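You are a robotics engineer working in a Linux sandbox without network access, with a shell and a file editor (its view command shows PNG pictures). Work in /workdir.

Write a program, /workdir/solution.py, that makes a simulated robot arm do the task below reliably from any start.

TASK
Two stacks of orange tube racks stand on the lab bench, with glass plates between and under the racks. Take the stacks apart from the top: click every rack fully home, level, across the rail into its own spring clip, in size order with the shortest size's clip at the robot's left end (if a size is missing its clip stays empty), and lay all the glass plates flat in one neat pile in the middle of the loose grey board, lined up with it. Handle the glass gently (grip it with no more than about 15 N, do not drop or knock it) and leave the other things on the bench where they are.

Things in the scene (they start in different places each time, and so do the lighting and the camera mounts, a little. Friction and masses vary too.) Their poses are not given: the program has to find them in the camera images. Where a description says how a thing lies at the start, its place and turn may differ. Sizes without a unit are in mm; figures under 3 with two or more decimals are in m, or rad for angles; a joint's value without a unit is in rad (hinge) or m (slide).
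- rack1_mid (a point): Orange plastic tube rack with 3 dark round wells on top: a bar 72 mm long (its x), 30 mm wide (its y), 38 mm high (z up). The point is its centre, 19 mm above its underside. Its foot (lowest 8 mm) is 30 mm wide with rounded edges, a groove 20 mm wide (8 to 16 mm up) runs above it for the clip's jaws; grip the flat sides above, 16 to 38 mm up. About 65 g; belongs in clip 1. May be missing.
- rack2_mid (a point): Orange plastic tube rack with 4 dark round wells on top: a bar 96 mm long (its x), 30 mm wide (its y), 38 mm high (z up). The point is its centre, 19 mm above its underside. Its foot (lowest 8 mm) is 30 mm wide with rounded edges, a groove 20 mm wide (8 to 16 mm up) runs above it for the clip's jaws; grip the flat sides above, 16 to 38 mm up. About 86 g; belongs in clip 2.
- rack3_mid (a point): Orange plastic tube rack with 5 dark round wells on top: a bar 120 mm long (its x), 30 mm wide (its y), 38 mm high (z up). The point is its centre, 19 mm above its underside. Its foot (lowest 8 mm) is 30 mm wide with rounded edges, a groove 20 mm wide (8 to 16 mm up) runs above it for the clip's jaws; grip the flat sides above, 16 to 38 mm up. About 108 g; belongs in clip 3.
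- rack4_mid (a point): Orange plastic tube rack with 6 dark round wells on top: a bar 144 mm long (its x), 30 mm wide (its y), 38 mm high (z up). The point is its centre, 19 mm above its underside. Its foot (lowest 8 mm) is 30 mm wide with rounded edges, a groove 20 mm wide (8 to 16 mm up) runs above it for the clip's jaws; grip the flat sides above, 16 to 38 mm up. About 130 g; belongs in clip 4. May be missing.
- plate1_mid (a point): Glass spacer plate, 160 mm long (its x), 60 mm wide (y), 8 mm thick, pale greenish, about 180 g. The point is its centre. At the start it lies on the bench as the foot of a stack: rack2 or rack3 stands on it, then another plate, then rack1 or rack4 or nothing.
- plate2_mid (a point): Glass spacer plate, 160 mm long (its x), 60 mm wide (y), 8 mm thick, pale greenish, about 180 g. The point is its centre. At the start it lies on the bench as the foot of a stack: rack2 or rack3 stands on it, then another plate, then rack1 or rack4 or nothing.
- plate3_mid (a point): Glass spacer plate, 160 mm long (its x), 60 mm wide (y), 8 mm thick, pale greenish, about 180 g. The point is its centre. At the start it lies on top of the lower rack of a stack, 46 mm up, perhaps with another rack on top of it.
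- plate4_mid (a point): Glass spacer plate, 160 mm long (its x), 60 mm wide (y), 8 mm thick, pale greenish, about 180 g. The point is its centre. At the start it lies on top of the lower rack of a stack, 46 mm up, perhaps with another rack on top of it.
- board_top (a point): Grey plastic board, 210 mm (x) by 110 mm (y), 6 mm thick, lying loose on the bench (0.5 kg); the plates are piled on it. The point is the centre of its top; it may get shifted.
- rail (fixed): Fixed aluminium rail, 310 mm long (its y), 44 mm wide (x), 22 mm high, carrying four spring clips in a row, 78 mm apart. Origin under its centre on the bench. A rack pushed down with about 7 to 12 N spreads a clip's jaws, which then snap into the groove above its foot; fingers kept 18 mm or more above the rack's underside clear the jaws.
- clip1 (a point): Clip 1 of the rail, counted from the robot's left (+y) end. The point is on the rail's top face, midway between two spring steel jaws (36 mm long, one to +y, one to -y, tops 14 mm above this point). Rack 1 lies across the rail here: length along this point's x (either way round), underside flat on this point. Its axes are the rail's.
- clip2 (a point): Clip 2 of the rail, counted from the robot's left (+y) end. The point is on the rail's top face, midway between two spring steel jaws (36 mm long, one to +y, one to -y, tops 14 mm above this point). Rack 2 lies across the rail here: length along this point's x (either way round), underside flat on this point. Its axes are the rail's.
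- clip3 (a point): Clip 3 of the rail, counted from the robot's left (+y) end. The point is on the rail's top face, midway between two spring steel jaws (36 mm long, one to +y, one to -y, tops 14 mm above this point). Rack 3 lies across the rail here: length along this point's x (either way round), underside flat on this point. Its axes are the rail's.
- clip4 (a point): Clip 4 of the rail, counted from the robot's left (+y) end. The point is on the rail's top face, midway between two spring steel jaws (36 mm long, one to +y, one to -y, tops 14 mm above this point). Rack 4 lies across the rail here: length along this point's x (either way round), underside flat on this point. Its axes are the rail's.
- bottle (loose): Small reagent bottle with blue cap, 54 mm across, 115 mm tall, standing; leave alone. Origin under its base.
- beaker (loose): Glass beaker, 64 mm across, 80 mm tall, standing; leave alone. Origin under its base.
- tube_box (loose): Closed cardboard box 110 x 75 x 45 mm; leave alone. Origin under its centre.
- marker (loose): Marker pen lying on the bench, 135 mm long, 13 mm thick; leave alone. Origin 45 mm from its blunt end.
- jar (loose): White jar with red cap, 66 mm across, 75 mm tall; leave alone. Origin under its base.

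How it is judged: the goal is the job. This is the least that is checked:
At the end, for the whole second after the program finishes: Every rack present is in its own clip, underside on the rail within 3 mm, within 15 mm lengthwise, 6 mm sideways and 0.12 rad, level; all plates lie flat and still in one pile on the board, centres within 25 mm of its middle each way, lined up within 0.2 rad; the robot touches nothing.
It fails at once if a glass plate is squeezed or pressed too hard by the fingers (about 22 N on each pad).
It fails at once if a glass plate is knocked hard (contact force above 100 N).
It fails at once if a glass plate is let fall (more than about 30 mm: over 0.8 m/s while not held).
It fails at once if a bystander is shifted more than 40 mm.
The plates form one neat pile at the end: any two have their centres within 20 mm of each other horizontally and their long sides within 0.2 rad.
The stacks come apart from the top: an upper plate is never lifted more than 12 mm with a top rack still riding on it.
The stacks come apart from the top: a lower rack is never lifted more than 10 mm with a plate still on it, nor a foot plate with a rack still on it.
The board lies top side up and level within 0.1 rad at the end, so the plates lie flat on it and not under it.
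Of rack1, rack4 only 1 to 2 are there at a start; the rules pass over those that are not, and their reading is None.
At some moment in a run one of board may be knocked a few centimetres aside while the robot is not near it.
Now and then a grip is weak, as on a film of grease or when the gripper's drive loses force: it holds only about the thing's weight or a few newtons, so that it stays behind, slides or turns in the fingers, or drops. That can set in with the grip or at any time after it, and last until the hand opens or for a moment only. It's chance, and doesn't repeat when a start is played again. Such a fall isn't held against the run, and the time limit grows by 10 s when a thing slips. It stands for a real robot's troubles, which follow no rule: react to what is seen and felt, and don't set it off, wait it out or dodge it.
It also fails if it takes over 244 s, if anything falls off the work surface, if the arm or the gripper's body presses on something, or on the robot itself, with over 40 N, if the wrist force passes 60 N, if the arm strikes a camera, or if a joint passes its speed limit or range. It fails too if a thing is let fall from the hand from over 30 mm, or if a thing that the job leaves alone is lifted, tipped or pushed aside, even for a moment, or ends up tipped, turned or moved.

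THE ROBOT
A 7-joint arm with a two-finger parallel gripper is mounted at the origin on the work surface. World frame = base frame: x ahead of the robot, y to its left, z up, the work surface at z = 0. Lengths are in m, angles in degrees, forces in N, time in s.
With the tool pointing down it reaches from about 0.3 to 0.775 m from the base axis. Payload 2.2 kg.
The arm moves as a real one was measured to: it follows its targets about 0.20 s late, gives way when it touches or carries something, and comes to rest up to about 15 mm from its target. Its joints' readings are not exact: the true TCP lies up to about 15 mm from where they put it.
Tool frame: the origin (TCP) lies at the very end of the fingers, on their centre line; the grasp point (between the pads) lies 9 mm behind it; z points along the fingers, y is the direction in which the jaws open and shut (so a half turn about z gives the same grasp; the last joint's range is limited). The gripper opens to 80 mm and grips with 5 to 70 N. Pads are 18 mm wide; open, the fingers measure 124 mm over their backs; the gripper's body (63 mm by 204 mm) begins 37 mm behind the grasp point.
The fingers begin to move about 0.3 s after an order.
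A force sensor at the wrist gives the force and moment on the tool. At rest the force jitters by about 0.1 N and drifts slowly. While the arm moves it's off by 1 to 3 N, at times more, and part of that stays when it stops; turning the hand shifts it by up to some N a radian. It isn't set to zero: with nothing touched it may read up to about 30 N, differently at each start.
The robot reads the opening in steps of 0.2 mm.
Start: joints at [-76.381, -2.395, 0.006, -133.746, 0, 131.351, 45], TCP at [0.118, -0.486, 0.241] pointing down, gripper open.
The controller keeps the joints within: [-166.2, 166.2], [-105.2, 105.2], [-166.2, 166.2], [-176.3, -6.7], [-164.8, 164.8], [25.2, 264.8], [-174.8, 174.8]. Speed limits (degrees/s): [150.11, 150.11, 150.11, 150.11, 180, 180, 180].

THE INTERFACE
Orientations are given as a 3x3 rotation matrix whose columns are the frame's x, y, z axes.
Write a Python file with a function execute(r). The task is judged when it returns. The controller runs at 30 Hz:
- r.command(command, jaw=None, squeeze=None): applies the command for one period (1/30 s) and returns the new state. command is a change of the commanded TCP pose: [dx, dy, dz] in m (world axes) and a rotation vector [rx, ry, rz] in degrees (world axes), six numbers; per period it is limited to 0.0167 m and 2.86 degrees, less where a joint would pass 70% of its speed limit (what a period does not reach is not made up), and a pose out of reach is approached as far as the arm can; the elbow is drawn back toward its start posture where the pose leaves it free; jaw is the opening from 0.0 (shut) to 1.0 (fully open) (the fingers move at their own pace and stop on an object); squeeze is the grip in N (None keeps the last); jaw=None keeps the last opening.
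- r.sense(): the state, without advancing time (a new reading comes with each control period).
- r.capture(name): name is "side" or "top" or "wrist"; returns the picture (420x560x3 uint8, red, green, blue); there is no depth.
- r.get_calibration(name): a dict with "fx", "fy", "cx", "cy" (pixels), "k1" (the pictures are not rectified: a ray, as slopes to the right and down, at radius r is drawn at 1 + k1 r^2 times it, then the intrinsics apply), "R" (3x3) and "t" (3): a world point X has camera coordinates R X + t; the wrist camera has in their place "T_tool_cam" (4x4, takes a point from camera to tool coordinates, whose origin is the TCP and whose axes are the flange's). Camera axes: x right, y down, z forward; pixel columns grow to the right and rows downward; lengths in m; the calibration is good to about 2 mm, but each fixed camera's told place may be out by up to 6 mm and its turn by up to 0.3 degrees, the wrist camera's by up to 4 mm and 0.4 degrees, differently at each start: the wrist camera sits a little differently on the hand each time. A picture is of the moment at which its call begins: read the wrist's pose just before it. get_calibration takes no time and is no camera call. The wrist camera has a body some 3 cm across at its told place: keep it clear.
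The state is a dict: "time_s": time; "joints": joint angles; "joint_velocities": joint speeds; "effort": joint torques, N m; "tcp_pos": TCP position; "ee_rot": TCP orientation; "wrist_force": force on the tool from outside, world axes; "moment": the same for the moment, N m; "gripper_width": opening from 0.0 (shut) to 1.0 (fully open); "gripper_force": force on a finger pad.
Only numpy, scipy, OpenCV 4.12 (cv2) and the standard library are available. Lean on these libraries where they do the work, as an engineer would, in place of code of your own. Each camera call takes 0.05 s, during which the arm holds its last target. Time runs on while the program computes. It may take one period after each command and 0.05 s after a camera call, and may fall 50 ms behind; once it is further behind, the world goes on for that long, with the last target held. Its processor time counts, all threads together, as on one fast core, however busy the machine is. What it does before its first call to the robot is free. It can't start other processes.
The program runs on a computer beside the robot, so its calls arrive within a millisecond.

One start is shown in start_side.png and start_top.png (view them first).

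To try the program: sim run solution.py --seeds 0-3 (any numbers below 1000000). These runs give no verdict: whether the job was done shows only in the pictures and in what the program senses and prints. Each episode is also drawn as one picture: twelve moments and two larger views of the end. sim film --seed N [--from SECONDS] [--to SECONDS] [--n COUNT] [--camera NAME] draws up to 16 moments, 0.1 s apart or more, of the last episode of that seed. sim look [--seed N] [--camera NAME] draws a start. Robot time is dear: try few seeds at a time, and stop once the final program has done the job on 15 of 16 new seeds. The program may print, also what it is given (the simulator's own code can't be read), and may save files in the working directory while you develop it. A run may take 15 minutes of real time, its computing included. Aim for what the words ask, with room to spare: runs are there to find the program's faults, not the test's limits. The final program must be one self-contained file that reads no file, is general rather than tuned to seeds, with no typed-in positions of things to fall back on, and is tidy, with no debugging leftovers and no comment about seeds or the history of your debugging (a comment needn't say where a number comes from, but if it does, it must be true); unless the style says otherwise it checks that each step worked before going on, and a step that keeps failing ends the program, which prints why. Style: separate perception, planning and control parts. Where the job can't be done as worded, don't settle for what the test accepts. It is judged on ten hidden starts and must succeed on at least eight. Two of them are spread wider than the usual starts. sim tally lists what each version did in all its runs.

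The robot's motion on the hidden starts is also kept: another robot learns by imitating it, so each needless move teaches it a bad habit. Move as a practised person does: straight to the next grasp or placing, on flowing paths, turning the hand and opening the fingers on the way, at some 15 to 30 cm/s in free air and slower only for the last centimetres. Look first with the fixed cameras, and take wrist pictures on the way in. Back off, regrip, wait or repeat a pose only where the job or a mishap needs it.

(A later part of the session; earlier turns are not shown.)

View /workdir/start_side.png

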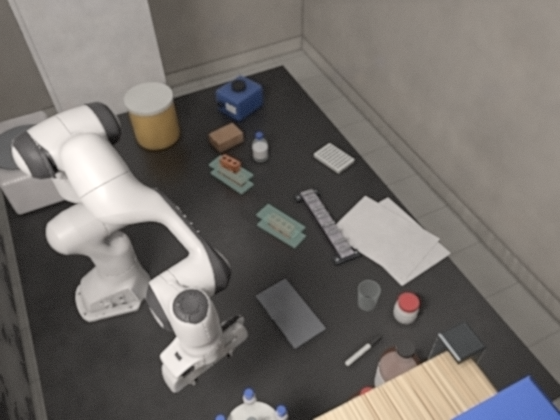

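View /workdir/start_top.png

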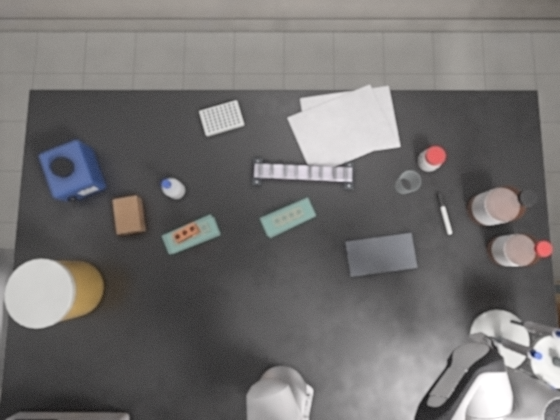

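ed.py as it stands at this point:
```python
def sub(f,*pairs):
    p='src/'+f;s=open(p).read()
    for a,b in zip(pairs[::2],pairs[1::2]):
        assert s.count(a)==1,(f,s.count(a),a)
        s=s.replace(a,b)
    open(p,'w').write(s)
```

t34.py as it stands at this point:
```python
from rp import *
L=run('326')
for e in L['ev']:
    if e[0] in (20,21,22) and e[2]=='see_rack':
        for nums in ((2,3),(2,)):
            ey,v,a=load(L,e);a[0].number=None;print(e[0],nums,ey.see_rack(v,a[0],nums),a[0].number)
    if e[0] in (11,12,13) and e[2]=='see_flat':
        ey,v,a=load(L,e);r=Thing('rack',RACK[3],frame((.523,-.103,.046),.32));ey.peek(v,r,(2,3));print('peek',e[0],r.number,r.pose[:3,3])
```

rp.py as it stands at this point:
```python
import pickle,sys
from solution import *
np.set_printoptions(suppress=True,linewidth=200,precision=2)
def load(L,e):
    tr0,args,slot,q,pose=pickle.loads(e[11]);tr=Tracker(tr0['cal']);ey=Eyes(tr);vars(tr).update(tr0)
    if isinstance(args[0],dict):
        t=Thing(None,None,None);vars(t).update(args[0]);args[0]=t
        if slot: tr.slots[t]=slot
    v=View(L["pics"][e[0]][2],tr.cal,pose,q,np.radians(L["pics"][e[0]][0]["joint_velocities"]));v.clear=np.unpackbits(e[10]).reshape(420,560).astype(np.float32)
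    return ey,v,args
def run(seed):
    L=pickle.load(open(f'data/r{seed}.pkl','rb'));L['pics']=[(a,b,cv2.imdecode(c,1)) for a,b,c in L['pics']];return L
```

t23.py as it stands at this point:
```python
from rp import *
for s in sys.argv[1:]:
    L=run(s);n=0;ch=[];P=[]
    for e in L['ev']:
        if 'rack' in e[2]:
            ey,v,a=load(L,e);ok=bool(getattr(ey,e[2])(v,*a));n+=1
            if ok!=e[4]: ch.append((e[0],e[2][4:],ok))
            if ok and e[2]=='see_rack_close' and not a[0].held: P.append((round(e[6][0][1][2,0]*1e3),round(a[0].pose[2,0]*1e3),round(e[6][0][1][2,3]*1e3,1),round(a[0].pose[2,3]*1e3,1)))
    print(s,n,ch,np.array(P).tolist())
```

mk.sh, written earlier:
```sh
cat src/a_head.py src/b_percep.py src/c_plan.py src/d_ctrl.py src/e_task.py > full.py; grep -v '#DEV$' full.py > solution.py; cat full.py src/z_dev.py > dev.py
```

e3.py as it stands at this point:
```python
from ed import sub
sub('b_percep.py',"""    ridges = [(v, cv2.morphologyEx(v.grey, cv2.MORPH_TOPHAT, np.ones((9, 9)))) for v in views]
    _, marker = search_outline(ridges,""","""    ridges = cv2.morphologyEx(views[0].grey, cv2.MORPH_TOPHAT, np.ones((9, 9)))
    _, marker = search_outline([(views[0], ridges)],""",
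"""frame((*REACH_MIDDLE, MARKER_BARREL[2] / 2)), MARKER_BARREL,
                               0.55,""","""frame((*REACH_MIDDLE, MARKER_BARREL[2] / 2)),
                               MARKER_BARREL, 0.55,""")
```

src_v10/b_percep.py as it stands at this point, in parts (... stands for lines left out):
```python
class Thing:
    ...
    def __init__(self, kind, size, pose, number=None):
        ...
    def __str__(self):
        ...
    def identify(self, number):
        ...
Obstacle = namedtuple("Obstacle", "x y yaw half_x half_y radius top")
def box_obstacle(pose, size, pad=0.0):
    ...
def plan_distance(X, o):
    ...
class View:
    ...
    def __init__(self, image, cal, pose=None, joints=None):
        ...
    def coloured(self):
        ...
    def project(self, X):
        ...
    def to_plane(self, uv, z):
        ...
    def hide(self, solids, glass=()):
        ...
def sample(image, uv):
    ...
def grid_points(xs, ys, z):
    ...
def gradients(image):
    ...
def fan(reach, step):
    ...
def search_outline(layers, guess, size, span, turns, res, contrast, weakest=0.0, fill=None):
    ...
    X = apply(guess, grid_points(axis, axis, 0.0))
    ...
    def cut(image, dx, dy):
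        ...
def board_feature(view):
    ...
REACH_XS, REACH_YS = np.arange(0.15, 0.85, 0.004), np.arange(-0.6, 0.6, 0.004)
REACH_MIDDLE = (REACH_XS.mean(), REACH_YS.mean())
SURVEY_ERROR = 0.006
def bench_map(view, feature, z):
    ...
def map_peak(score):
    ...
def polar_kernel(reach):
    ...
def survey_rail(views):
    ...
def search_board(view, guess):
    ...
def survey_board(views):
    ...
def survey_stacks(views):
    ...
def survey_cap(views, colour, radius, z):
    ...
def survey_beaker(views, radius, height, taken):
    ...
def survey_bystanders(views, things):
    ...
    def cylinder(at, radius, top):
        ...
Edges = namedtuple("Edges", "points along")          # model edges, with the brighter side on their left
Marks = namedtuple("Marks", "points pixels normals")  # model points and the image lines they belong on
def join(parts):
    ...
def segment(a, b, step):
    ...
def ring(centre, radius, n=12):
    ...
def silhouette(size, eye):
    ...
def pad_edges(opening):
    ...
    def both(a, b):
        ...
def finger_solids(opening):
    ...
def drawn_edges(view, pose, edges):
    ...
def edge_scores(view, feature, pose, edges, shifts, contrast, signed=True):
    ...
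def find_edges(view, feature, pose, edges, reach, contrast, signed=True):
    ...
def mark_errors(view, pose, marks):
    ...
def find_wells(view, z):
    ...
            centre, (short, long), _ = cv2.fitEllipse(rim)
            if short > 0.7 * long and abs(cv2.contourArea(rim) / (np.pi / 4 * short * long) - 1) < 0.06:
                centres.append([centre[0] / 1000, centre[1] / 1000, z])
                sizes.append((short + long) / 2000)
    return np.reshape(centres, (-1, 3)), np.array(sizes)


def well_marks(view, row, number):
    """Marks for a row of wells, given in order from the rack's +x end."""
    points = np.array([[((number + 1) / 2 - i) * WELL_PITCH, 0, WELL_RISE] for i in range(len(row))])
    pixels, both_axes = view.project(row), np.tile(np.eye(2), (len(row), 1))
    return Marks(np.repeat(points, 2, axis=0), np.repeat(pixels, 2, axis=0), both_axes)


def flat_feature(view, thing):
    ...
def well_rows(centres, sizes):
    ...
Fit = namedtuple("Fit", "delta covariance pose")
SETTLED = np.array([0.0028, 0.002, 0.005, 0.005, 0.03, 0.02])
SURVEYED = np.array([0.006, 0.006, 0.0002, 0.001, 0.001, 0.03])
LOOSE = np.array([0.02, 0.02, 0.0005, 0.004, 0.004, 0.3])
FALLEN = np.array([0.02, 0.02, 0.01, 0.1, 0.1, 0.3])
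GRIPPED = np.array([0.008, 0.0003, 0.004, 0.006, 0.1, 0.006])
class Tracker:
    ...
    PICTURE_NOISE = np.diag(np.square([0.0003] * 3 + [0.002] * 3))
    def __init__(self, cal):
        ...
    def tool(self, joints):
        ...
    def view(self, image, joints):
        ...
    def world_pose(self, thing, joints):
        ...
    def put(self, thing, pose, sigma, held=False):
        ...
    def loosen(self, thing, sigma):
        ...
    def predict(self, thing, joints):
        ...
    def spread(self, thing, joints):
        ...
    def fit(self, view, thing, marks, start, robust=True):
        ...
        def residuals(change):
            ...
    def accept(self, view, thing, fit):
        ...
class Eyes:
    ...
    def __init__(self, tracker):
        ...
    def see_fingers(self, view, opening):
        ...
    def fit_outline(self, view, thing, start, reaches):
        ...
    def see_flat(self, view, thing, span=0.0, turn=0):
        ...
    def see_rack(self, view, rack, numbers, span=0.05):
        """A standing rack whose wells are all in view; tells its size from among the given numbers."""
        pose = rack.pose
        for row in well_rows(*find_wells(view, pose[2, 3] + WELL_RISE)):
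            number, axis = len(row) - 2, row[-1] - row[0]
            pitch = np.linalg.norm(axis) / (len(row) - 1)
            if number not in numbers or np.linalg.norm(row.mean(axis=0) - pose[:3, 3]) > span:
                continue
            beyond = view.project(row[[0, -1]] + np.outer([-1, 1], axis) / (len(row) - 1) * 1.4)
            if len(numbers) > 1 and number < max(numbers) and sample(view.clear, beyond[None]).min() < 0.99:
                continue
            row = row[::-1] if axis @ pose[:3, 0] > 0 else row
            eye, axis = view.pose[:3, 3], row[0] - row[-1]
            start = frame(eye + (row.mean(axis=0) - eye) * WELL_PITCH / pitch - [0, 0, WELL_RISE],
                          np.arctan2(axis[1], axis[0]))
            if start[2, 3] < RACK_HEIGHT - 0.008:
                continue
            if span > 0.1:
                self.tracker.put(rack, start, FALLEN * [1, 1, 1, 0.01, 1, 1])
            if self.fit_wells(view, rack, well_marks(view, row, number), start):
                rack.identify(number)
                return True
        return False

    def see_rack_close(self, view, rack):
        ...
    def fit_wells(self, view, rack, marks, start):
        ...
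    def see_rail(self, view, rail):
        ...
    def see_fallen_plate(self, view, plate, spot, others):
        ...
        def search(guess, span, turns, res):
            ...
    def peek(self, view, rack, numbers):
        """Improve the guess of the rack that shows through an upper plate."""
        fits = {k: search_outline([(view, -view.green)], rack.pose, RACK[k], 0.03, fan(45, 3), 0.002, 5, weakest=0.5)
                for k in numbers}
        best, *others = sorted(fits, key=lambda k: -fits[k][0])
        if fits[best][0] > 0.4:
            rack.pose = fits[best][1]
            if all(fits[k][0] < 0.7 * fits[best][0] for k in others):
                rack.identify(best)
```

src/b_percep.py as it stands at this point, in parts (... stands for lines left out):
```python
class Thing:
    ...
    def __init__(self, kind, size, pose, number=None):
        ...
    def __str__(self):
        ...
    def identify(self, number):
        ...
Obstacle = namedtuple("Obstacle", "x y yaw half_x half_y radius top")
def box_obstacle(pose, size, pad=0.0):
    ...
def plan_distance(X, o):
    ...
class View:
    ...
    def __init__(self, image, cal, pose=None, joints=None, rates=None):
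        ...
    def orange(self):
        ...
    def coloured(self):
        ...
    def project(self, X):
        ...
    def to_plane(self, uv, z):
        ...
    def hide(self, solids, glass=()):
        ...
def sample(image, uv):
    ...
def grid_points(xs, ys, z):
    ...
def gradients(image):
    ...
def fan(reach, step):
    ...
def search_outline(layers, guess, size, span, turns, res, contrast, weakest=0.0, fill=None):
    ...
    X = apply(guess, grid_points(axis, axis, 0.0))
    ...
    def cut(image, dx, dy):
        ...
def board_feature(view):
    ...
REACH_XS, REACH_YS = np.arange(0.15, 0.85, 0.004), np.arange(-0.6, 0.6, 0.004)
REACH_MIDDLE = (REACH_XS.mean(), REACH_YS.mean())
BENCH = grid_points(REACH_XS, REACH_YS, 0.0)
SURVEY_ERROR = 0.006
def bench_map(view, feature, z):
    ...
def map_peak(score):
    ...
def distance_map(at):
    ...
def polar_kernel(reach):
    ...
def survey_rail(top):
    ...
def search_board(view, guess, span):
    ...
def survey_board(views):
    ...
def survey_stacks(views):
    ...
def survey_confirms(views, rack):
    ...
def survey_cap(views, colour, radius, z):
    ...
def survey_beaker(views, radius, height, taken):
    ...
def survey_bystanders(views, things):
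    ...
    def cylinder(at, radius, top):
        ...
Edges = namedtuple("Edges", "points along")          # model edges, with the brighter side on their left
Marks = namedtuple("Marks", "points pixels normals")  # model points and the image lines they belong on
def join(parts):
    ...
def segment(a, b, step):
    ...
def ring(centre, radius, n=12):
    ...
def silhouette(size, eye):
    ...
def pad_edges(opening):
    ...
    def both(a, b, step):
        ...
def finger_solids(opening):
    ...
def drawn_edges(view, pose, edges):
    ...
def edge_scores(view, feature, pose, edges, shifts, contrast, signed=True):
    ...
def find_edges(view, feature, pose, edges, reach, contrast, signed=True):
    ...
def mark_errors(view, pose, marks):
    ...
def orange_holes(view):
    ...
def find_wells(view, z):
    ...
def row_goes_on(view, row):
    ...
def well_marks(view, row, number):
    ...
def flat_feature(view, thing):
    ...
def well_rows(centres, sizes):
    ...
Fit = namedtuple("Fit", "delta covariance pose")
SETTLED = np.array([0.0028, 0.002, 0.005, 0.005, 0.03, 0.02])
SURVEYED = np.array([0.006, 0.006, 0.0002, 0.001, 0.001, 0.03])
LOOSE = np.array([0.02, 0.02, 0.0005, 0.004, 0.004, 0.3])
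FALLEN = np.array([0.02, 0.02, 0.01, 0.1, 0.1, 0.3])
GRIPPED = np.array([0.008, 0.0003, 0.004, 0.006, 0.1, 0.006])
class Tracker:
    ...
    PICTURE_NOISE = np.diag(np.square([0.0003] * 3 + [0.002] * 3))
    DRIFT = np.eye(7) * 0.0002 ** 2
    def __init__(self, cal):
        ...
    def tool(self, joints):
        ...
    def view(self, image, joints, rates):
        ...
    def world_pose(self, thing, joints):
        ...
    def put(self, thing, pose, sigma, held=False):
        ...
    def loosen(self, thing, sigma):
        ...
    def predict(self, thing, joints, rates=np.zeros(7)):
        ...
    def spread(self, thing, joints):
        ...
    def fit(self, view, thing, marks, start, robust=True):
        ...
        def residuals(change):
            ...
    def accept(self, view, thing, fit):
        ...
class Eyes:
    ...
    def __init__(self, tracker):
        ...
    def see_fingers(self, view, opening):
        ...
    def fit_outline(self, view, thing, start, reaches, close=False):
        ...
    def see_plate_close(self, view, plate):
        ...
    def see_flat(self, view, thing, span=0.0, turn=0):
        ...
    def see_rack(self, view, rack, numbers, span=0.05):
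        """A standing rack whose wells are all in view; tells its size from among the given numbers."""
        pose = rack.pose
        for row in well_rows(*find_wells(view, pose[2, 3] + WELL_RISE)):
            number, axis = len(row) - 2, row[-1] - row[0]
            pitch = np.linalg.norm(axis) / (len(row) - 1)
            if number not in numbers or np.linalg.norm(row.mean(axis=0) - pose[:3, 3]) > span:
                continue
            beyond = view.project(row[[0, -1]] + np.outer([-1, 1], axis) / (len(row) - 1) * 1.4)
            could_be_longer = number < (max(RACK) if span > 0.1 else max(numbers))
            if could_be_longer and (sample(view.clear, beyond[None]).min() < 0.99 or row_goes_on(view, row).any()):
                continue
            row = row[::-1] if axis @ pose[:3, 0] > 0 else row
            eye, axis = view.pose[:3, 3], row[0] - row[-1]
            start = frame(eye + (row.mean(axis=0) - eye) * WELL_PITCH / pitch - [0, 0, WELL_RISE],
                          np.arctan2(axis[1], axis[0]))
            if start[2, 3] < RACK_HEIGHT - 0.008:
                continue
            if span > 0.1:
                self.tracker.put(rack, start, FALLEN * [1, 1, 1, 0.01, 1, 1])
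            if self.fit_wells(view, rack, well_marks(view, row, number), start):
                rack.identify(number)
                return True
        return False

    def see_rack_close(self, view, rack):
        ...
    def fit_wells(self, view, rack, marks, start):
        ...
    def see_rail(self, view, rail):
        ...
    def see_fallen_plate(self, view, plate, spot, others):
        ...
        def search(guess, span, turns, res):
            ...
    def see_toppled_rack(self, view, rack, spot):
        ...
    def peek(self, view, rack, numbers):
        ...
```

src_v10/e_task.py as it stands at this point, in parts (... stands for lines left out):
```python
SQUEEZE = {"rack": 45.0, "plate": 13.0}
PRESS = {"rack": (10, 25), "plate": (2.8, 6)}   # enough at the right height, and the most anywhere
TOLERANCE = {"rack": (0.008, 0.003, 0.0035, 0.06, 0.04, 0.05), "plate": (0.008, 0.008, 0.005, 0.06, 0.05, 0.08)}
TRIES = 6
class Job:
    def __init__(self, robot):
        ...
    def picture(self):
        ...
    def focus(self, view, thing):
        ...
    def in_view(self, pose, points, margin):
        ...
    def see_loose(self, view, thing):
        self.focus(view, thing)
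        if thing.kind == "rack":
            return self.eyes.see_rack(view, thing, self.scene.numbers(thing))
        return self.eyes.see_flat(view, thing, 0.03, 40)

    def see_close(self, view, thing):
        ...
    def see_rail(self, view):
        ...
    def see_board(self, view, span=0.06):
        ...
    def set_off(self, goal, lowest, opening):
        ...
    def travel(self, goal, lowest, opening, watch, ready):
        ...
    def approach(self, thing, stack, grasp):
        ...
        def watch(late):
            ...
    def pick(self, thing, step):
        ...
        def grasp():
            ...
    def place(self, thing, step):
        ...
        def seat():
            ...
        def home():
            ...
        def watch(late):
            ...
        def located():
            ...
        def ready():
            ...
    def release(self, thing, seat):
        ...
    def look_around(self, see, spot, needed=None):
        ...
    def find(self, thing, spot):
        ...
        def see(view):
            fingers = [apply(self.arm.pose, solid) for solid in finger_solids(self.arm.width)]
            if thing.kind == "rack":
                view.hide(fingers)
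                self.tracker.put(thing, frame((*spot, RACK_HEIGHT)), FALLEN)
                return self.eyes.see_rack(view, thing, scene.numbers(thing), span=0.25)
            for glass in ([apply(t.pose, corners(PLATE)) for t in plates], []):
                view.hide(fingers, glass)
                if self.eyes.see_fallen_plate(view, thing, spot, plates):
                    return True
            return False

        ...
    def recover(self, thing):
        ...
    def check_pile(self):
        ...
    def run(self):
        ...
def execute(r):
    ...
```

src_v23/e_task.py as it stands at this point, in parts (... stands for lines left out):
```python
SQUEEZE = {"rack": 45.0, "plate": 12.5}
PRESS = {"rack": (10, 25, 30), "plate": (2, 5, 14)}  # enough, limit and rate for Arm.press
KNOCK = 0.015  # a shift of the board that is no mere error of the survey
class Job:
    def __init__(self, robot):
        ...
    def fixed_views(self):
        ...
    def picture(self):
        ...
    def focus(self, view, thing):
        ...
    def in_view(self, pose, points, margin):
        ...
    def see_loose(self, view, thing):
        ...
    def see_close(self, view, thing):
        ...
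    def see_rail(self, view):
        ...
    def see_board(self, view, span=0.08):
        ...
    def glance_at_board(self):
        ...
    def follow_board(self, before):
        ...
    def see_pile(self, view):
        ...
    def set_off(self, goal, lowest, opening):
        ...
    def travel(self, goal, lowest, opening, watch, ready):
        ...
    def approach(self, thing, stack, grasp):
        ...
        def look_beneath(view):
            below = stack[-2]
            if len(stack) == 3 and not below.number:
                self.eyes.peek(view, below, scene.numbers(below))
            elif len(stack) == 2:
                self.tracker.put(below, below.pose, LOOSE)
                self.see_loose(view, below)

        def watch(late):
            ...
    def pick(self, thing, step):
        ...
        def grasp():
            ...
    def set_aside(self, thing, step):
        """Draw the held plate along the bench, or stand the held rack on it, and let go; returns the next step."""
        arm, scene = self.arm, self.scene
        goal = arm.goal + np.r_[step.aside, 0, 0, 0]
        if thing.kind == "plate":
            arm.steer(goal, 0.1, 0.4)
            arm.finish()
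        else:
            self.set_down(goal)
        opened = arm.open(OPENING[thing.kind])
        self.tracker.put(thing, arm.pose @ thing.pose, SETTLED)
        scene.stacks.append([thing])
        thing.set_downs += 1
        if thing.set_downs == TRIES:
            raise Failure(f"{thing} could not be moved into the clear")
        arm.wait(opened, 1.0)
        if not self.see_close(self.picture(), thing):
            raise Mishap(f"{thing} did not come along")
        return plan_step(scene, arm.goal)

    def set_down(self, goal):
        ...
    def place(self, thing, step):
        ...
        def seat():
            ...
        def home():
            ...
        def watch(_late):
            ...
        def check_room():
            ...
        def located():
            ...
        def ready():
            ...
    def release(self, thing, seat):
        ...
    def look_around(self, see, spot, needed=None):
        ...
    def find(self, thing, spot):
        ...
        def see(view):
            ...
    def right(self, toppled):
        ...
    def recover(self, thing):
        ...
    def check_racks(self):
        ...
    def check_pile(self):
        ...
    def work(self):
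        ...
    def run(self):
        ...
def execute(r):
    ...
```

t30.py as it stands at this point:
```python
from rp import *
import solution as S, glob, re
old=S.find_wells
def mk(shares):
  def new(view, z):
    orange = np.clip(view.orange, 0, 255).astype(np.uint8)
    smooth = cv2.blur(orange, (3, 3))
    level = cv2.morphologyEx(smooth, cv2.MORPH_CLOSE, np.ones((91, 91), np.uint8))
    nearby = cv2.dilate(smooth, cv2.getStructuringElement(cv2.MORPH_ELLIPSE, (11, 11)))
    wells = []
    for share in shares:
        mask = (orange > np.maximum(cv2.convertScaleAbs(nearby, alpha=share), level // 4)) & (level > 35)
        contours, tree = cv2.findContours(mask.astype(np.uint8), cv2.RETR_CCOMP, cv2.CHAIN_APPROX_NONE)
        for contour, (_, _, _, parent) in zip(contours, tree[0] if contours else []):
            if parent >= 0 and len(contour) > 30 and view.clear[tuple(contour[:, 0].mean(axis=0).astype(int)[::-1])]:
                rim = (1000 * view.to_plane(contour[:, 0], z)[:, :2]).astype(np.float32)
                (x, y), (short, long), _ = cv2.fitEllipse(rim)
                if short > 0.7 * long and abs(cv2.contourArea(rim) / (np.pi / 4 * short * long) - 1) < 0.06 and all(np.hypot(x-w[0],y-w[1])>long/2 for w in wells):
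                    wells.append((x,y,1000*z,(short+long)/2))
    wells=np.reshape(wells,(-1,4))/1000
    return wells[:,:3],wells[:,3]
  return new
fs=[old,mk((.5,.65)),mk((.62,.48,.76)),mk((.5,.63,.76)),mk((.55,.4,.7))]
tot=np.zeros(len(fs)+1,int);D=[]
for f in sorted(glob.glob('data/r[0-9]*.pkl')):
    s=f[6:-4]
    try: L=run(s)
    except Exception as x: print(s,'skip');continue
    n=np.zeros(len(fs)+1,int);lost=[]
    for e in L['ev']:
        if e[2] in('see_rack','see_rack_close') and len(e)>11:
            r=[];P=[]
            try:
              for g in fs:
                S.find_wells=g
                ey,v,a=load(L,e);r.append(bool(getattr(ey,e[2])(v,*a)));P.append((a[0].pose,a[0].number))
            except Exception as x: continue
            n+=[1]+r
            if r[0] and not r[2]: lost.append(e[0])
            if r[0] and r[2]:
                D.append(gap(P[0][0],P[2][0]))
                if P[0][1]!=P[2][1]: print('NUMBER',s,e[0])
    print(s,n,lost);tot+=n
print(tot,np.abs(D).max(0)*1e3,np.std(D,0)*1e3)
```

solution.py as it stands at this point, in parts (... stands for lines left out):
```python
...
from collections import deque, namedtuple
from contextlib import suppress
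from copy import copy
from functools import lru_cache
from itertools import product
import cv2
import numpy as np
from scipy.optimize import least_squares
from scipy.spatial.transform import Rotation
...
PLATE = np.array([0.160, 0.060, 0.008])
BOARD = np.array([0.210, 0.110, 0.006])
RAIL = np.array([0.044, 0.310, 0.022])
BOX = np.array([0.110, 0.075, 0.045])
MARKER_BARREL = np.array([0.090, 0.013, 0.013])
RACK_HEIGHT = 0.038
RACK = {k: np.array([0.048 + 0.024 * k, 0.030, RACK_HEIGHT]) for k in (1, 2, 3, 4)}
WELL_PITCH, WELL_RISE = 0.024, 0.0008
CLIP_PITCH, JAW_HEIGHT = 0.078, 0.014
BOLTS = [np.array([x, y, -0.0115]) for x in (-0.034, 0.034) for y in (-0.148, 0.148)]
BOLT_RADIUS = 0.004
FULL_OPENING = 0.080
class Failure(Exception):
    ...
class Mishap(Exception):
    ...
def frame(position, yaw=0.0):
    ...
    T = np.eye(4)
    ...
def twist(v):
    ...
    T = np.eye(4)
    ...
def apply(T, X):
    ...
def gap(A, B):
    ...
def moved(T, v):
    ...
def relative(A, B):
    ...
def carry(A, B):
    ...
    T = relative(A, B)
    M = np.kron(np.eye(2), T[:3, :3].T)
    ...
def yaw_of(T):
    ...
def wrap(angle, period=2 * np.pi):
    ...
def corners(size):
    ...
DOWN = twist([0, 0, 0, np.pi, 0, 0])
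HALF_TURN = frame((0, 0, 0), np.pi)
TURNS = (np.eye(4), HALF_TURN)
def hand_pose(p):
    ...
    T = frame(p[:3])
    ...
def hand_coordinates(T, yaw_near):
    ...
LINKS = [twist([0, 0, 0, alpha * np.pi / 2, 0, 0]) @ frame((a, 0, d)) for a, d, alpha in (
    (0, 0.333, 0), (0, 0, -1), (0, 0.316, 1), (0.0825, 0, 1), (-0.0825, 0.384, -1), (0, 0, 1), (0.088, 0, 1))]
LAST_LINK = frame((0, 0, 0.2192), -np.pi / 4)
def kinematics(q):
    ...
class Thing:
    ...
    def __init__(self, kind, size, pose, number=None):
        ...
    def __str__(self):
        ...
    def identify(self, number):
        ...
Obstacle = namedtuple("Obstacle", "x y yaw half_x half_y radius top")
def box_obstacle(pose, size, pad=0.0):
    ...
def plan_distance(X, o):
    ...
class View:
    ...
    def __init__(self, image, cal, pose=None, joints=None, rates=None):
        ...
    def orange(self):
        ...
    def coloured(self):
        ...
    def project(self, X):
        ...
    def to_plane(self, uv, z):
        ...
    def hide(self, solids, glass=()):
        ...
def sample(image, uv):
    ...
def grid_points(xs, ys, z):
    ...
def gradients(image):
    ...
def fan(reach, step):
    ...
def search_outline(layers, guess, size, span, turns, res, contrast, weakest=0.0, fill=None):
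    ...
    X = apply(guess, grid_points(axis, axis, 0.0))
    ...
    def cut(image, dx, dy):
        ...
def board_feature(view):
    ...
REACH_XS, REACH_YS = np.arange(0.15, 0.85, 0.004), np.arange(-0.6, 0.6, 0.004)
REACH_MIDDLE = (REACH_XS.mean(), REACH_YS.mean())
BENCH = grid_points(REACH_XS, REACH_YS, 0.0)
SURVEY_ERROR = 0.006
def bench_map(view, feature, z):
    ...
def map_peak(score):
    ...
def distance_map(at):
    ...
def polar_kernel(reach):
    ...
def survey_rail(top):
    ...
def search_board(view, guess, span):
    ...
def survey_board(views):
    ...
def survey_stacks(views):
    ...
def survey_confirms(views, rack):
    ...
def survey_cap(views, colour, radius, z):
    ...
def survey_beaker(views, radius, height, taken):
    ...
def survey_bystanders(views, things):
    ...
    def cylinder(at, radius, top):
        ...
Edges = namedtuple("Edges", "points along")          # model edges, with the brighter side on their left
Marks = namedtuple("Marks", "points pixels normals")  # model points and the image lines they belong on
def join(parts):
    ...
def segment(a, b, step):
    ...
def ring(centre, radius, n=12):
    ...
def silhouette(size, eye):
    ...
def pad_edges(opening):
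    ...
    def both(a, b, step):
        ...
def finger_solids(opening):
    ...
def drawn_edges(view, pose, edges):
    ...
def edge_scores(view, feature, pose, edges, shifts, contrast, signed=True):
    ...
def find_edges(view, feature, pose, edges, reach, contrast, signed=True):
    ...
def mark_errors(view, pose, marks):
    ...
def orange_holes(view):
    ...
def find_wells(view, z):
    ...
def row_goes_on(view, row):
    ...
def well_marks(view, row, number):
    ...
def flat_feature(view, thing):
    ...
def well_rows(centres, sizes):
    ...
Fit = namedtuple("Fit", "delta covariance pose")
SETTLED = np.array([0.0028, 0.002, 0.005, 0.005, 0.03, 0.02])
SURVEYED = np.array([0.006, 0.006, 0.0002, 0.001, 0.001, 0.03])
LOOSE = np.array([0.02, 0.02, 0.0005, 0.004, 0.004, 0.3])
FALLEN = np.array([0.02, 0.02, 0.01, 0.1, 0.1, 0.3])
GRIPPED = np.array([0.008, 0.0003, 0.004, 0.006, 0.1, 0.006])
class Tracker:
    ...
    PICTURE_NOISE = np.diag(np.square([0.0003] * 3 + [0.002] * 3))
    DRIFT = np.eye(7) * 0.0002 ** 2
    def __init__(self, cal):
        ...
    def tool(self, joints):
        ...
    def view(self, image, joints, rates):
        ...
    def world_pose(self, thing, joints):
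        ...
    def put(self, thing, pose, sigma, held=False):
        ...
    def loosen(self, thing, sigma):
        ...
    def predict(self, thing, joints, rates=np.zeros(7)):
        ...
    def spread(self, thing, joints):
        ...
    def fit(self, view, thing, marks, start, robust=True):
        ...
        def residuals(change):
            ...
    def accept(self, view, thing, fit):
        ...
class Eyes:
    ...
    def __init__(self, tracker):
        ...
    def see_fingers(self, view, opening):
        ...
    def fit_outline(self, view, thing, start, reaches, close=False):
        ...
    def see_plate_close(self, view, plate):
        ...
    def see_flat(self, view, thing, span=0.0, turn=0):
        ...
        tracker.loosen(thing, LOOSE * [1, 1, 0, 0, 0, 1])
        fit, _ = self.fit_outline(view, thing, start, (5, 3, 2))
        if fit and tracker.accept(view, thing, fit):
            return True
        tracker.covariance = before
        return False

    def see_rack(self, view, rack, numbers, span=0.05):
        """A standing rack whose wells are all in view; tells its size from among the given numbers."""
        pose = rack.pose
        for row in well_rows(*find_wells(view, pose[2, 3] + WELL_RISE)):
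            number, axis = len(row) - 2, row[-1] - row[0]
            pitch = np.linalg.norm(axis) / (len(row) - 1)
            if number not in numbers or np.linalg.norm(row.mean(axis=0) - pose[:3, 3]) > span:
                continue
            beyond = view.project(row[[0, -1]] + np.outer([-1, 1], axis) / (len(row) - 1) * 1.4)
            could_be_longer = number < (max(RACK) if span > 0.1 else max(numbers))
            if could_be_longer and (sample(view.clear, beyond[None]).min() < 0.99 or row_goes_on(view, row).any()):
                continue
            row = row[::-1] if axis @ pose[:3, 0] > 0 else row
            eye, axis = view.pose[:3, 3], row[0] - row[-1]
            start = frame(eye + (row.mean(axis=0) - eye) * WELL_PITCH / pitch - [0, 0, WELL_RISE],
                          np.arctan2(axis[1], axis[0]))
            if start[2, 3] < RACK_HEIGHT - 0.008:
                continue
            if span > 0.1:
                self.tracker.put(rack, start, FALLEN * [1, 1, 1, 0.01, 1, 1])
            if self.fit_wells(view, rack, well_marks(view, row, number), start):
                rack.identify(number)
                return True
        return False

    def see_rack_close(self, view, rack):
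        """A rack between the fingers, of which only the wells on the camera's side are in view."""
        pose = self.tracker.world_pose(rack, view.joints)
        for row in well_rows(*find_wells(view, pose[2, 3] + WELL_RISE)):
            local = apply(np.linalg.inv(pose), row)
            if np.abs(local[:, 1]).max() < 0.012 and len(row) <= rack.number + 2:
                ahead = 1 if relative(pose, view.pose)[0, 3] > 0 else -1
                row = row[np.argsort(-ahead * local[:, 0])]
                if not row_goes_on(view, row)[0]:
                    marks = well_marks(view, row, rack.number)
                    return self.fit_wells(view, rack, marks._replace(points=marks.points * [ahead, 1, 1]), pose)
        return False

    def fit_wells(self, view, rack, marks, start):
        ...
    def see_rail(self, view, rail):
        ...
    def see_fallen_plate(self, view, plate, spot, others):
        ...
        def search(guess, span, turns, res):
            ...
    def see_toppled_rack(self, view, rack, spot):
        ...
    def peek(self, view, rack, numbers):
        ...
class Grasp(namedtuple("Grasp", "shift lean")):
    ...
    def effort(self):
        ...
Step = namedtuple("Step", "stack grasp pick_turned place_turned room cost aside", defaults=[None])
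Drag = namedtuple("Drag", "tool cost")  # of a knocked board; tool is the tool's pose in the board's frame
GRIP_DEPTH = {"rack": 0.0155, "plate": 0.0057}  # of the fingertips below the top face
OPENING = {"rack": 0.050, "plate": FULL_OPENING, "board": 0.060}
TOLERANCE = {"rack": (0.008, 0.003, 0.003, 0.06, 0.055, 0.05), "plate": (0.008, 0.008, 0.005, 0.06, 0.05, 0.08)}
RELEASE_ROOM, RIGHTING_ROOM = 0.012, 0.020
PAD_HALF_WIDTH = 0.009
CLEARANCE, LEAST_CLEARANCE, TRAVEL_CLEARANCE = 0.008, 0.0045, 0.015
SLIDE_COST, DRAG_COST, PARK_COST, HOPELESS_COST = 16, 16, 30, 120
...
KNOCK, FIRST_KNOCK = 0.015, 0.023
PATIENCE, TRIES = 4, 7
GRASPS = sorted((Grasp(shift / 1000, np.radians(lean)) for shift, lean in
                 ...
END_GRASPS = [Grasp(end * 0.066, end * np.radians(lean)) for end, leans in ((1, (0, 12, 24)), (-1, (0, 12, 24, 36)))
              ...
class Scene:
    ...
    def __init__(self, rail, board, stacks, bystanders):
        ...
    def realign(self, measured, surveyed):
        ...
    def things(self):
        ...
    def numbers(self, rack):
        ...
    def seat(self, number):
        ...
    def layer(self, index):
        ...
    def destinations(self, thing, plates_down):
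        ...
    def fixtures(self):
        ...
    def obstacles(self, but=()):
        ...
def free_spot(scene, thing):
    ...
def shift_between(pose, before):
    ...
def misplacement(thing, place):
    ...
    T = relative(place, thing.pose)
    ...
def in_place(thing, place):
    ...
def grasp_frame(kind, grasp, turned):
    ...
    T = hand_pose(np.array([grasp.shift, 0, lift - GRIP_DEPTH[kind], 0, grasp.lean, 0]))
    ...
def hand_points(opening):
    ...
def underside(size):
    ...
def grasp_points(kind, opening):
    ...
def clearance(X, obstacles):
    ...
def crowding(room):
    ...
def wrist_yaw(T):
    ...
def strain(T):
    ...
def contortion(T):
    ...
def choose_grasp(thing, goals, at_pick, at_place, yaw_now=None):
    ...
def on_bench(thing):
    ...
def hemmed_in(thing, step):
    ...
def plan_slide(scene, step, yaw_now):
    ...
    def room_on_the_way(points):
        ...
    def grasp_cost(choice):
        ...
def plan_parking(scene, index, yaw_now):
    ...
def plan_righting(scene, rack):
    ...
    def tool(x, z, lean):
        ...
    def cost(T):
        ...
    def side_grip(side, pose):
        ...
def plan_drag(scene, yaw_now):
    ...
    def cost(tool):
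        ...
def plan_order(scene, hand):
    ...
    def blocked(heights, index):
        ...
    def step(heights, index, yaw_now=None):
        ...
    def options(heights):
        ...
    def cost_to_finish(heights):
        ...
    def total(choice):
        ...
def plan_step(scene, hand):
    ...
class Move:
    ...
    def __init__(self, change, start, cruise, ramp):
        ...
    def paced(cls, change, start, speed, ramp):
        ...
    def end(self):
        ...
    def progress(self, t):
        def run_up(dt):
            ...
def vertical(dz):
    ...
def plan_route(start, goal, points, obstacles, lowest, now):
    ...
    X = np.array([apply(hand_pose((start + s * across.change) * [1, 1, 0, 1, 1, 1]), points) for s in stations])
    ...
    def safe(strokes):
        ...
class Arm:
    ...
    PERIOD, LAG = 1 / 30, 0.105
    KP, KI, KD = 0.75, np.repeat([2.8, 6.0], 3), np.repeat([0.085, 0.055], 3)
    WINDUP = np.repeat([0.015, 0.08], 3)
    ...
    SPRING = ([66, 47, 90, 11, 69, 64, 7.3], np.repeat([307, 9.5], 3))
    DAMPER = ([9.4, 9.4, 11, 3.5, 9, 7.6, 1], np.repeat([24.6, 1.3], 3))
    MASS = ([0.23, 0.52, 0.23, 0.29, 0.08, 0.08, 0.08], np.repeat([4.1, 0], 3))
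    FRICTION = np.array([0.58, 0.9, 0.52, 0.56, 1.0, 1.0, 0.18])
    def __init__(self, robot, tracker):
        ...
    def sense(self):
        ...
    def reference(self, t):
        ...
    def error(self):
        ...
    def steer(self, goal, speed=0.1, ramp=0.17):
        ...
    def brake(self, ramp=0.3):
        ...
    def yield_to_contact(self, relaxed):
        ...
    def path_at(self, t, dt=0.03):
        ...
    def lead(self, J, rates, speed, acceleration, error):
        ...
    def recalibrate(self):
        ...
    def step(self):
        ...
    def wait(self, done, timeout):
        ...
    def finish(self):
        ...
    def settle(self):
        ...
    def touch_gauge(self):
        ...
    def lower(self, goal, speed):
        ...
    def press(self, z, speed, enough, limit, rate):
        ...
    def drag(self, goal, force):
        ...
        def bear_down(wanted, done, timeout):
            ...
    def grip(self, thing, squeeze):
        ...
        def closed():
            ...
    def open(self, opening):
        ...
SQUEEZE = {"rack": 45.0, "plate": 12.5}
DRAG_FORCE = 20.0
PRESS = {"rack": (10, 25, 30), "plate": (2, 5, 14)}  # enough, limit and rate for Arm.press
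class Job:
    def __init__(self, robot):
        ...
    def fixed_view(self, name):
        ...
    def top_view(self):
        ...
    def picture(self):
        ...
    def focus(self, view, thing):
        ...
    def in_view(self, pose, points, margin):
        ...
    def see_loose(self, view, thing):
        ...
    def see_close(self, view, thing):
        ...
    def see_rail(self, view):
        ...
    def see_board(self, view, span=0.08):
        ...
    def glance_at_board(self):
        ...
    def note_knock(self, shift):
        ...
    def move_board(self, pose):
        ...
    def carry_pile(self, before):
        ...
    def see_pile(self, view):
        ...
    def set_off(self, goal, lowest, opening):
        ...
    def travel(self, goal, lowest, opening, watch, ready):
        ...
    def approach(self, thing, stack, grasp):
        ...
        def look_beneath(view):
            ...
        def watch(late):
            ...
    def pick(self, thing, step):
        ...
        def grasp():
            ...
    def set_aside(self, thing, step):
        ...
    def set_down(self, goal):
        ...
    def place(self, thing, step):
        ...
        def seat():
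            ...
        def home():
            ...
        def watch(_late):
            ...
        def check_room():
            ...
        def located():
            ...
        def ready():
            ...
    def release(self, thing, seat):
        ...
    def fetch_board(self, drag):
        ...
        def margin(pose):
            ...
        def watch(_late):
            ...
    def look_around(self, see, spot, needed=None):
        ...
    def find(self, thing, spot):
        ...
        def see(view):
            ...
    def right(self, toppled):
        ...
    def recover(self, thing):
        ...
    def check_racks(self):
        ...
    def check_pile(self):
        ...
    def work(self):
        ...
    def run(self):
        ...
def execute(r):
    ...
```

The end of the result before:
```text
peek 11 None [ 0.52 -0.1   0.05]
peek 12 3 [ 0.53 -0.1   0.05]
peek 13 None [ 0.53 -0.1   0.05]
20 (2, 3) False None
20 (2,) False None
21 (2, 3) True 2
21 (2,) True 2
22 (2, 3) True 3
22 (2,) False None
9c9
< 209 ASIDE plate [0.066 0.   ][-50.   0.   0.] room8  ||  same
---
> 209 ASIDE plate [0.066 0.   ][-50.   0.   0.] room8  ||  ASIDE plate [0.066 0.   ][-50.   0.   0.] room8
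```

```bash
cd /workdir && python - <<'E'
from ed import sub
sub('b_percep.py','''def well_marks(view''','''def row_ends_in_view(view, row):
    """Whether nothing hides the places past both ends of a row of wells where a further well would be."""
    step = (row[-1] - row[0]) / (len(row) - 1)
    patch = grid_points(np.linspace(0.5, 1.5, 5), np.linspace(-0.6, 0.6, 5), 0.0)[..., :2]
    patch = patch @ np.array([step, np.cross(step, [0, 0, 1])])
    return sample(view.clear, view.project(np.vstack([row[0] - patch, row[-1] + patch]))).min() > 0.99


def well_marks(view''',
'''            beyond = view.project(row[[0, -1]] + np.outer([-1, 1], axis) / (len(row) - 1) * 1.4)
''','',
'''            if could_be_longer and (sample(view.clear, beyond[None]).min() < 0.99 or row_goes_on(view, row).any()):''',
'''            if could_be_longer and (not row_ends_in_view(view, row) or row_goes_on(view, row).any()):''',
'''                self.tracker.put(rack, start, FALLEN * [1, 1, 1, 0.01, 1, 1])
''','''                self.tracker.put(rack, start, FALLEN * [1, 1, 1, 0.01, 1, 1])
            elif rack.number not in (None, number):
                self.tracker.put(rack, pose, LOOSE)
''',
'''        """Improve the guess of the rack that shows through an upper plate."""
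        fits = {k: search_outline([(view, -view.green)], rack.pose, RACK[k], 0.03, fan(45, 3), 0.002, 5, weakest=0.5)
                for k in numbers}
        best, *others = sorted(fits, key=lambda k: -fits[k][0])
        if fits[best][0] > 0.4:
            rack.pose = fits[best][1]
            if all(fits[k][0] < 0.7 * fits[best][0] for k in others):
                rack.identify(best)
''','''        """Improve the guess of the pose of the rack that shows through an upper plate."""
        fits = [search_outline([(view, -view.green)], rack.pose, RACK[k], 0.03, fan(45, 3), 0.002, 5, weakest=0.5)
                for k in numbers]
        score, pose = max(fits, key=lambda found: found[0])
        if score > 0.4:
            rack.pose = pose
''')
sub('e_task.py','''        if thing.kind == "rack":
            return self.eyes.see_rack(view, thing, self.scene.numbers(thing))
        return self.eyes.see_flat(view, thing, 0.03, 40)
''','''        if thing.kind == "plate":
            return self.eyes.see_flat(view, thing, 0.03, 40)
        # Until rack 3 has turned up, the rack taken for rack 2 may still show a fifth well.
        open_to_doubt = thing.number == 2 and all(t.number != 3 for t in self.scene.things())
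        return self.eyes.see_rack(view, thing, (2, 3) if open_to_doubt else self.scene.numbers(thing))
''','if len(stack) == 3 and not below.number:','if len(stack) == 3:')
E
sh mk.sh; python t34.py | tail -6; cat > t35.py <<'E'
from rp import *
import glob
for f in sorted(glob.glob('data/r[0-9]*.pkl')):
    s=f[6:-4]
    try: L=run(s)
    except Exception: continue
    o='';last=0
    for e in L['ev']:
        if e[2]=='see_rack' and e[3] in('rack','rack 2','rack 3') and len(e)>11:
            ey,v,a=load(L,e);a[0].number=None;ok=ey.see_rack(v,a[0],(2,3))
            if e[1]-last>2:o+='  |'
            last=e[1];o+=f' {e[3][5:] or "?"}{"+" if e[4] else "-"}{a[0].number or "."}'
    print(s,o[:150])
E
python t35.py
```

```text
20 (2, 3) False None
20 (2,) False None
21 (2, 3) False None
21 (2,) True 2
22 (2, 3) True 3
22 (2,) False None
0   | 3+3 3+3  | 2+2 2+2 2+2
1   | 3+3 3+3 3+3  | 2+. 2+2 2+2
100   | 3-3 3+3  | 3-.  | 3+3 3+3  | 2+. 2+2 2+2
101 
102   | 3-. 3-3 3+3  | 2-2 2+2 2+2
103   | 2-. 2+2 2+2  | 3+3 3+3 3+3
2   | 2+2 2+2 2+2  | 3-. 3+3 3+3
220   | 3+3 3+3 3+3  | 2-. 2-2 2-2 2-2 2-2 2-2 2-2 2-2 2-2 2-2 2+. 2+. 2-2 2-2 2-2 2-2 2-2 2-2 2-2 2-2 2-2
301   | 2-. 2-. 2+. 2+.  | 2+2  | 3-3 3-3 3-3 3-3 3-3 3-3 3-3 3-3 3-3 3-3 3-3 3+3 3+3 3-3 3-3 3-3 3-3 3-3 3-3 3-3 3-3 3-3  | 3+3
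308   | 2+. 2+2  | 3-. 3+3 3+3
310   | 2+. 2+2  | 3+3 3+3
315   | 3+3 3+3 3+3  | 2+. 2+2 2+2
318   | 3+3 3+3 3+3  | 2+. 2+2 2+2
326   | 3-. 3-. 3+3  | 2-. 2+. 2+2
33   | 3-. 3+3 3+3  | 2-. 2+2 2+2
6   | 3+3 3+3 3+3  | 2+. 2+. 2+2
8   | 2+2 2+2 2+2  | 3+3 3+3 3+3
903
```

```bash
cd /workdir && sed -i 's/patch = grid_points(np.linspace(0.5, 1.5, 5), np.linspace(-0.6, 0.6, 5), 0.0)/patch = grid_points(np.linspace(0.7, 1.2, 3), np.linspace(-0.55, 0.55, 5), 0.0)/' src/b_percep.py; sh mk.sh; python t34.py | tail -6; python t35.py | cut -c1-70; python an.py 301 i 9 14
```

View /workdir/pics/i.png

```text
20 (2, 3) False None
20 (2,) False None
21 (2, 3) False None
21 (2,) True 2
22 (2, 3) True 3
22 (2,) False None
0   | 3+3 3+3  | 2+2 2+2 2+2
1   | 3+3 3+3 3+3  | 2+. 2+2 2+2
100   | 3-3 3+3  | 3-.  | 3+3 3+3  | 2+. 2+2 2+2
101 
102   | 3-. 3-3 3+3  | 2-2 2+2 2+2
103   | 2-. 2+2 2+2  | 3+3 3+3 3+3
2   | 2+2 2+2 2+2  | 3-. 3+3 3+3
220   | 3+3 3+3 3+3  | 2-. 2-2 2-2 2-2 2-2 2-2 2-2 2-2 2-2 2-2 2+2 2+2
301   | 2-. 2-. 2+. 2+2  | 2+2  | 3-3 3-3 3-3 3-3 3-3 3-3 3-3 3-3 3-3 
308   | 2+. 2+2  | 3-. 3+3 3+3
310   | 2+. 2+2  | 3+3 3+3
315   | 3+3 3+3 3+3  | 2+. 2+2 2+2
318   | 3+3 3+3 3+3  | 2+. 2+2 2+2
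326   | 3-. 3-. 3+3  | 2-. 2+. 2+2
33   | 3-. 3+3 3+3  | 2-. 2+2 2+2
6   | 3+3 3+3 3+3  | 2+. 2+. 2+2
8   | 2+2 2+2 2+2  | 3+3 3+3 3+3
903 
4 pictures
```

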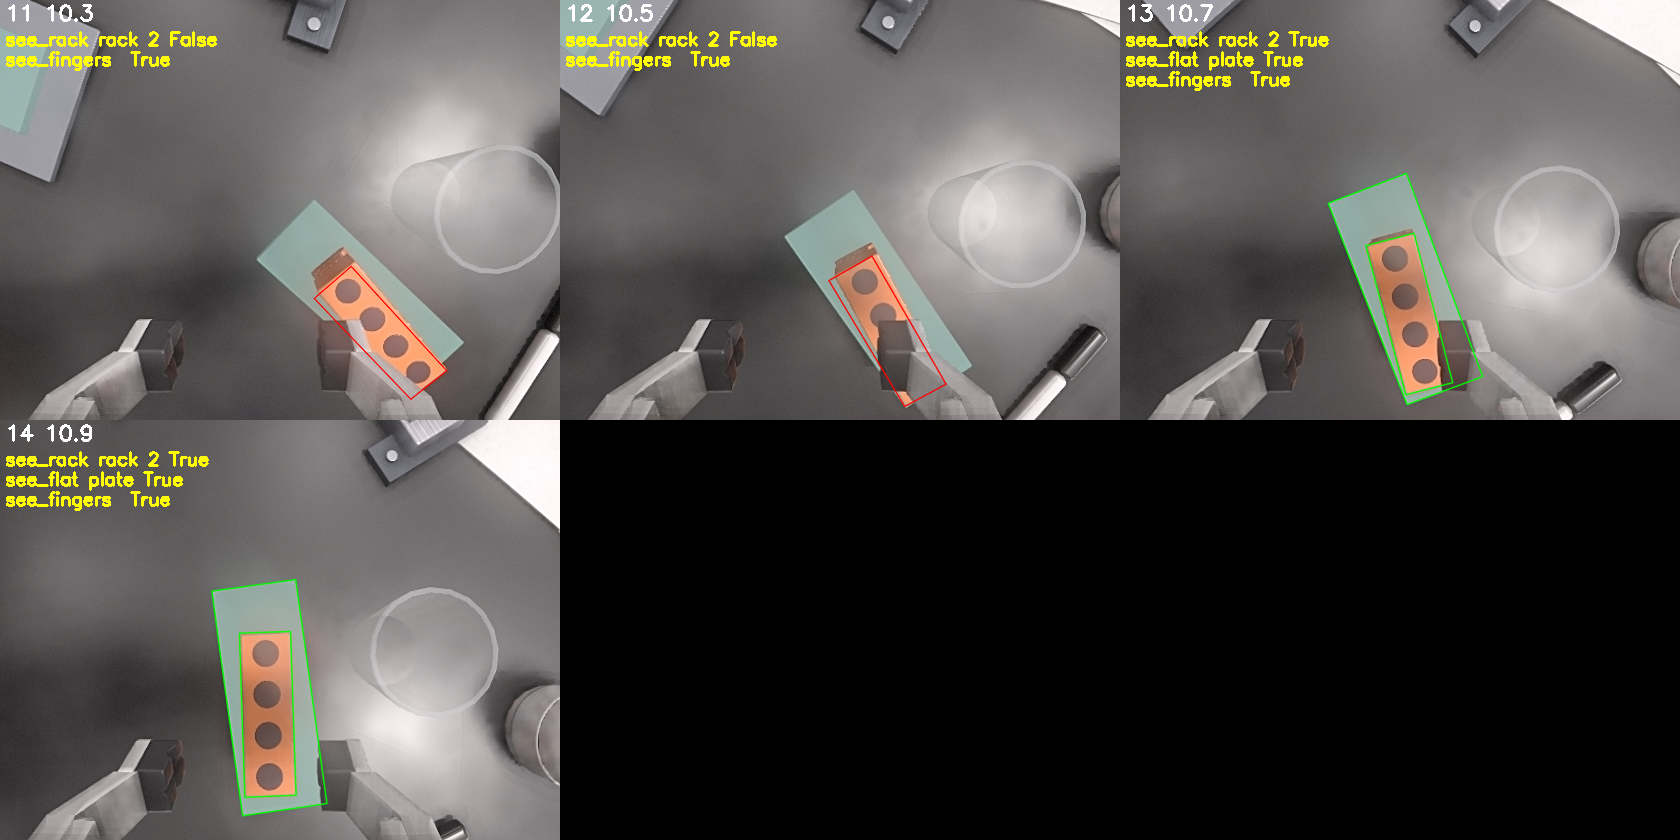

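```bash
cd /workdir && python - <<'E'
s=open('src/b_percep.py').read()
a=s.index('    def see_rack(self');b=s.index('    def see_rack_close')
print(s[a:b])
from ed import sub
sub('b_percep.py','''        """A standing rack whose wells are all in view; tells its size from among the given numbers."""
        pose = rack.pose
''','''        """A standing rack whose wells are all in view; tells its size from among the given numbers."""
        pose, astray = rack.pose, span > 0.1
''','''            could_be_longer = number < (max(RACK) if span > 0.1 else max(numbers))
            if could_be_longer and (not row_ends_in_view(view, row) or row_goes_on(view, row).any()):
                continue
''','''            could_be_longer, expected = number < max(RACK if astray else numbers), number == rack.number and not astray
            if could_be_longer and (row_goes_on(view, row).any() or not (expected or row_ends_in_view(view, row))):
                continue
''','''            if span > 0.1:
''','''            if astray:
''')
E
sh mk.sh; awk 'length>120{print FNR": "length}' solution.py; python t34.py | tail -6 | head -3; python t23.py 326 318 315 310 308 220 33| cut -c1-150; python t11.py | wc -l
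```

```bash
cd /workdir && sim film --seed 327 --from 61 --to 69.5 --n 12 --camera side
```

```text
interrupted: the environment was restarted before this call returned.
```

```text
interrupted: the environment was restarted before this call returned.
```

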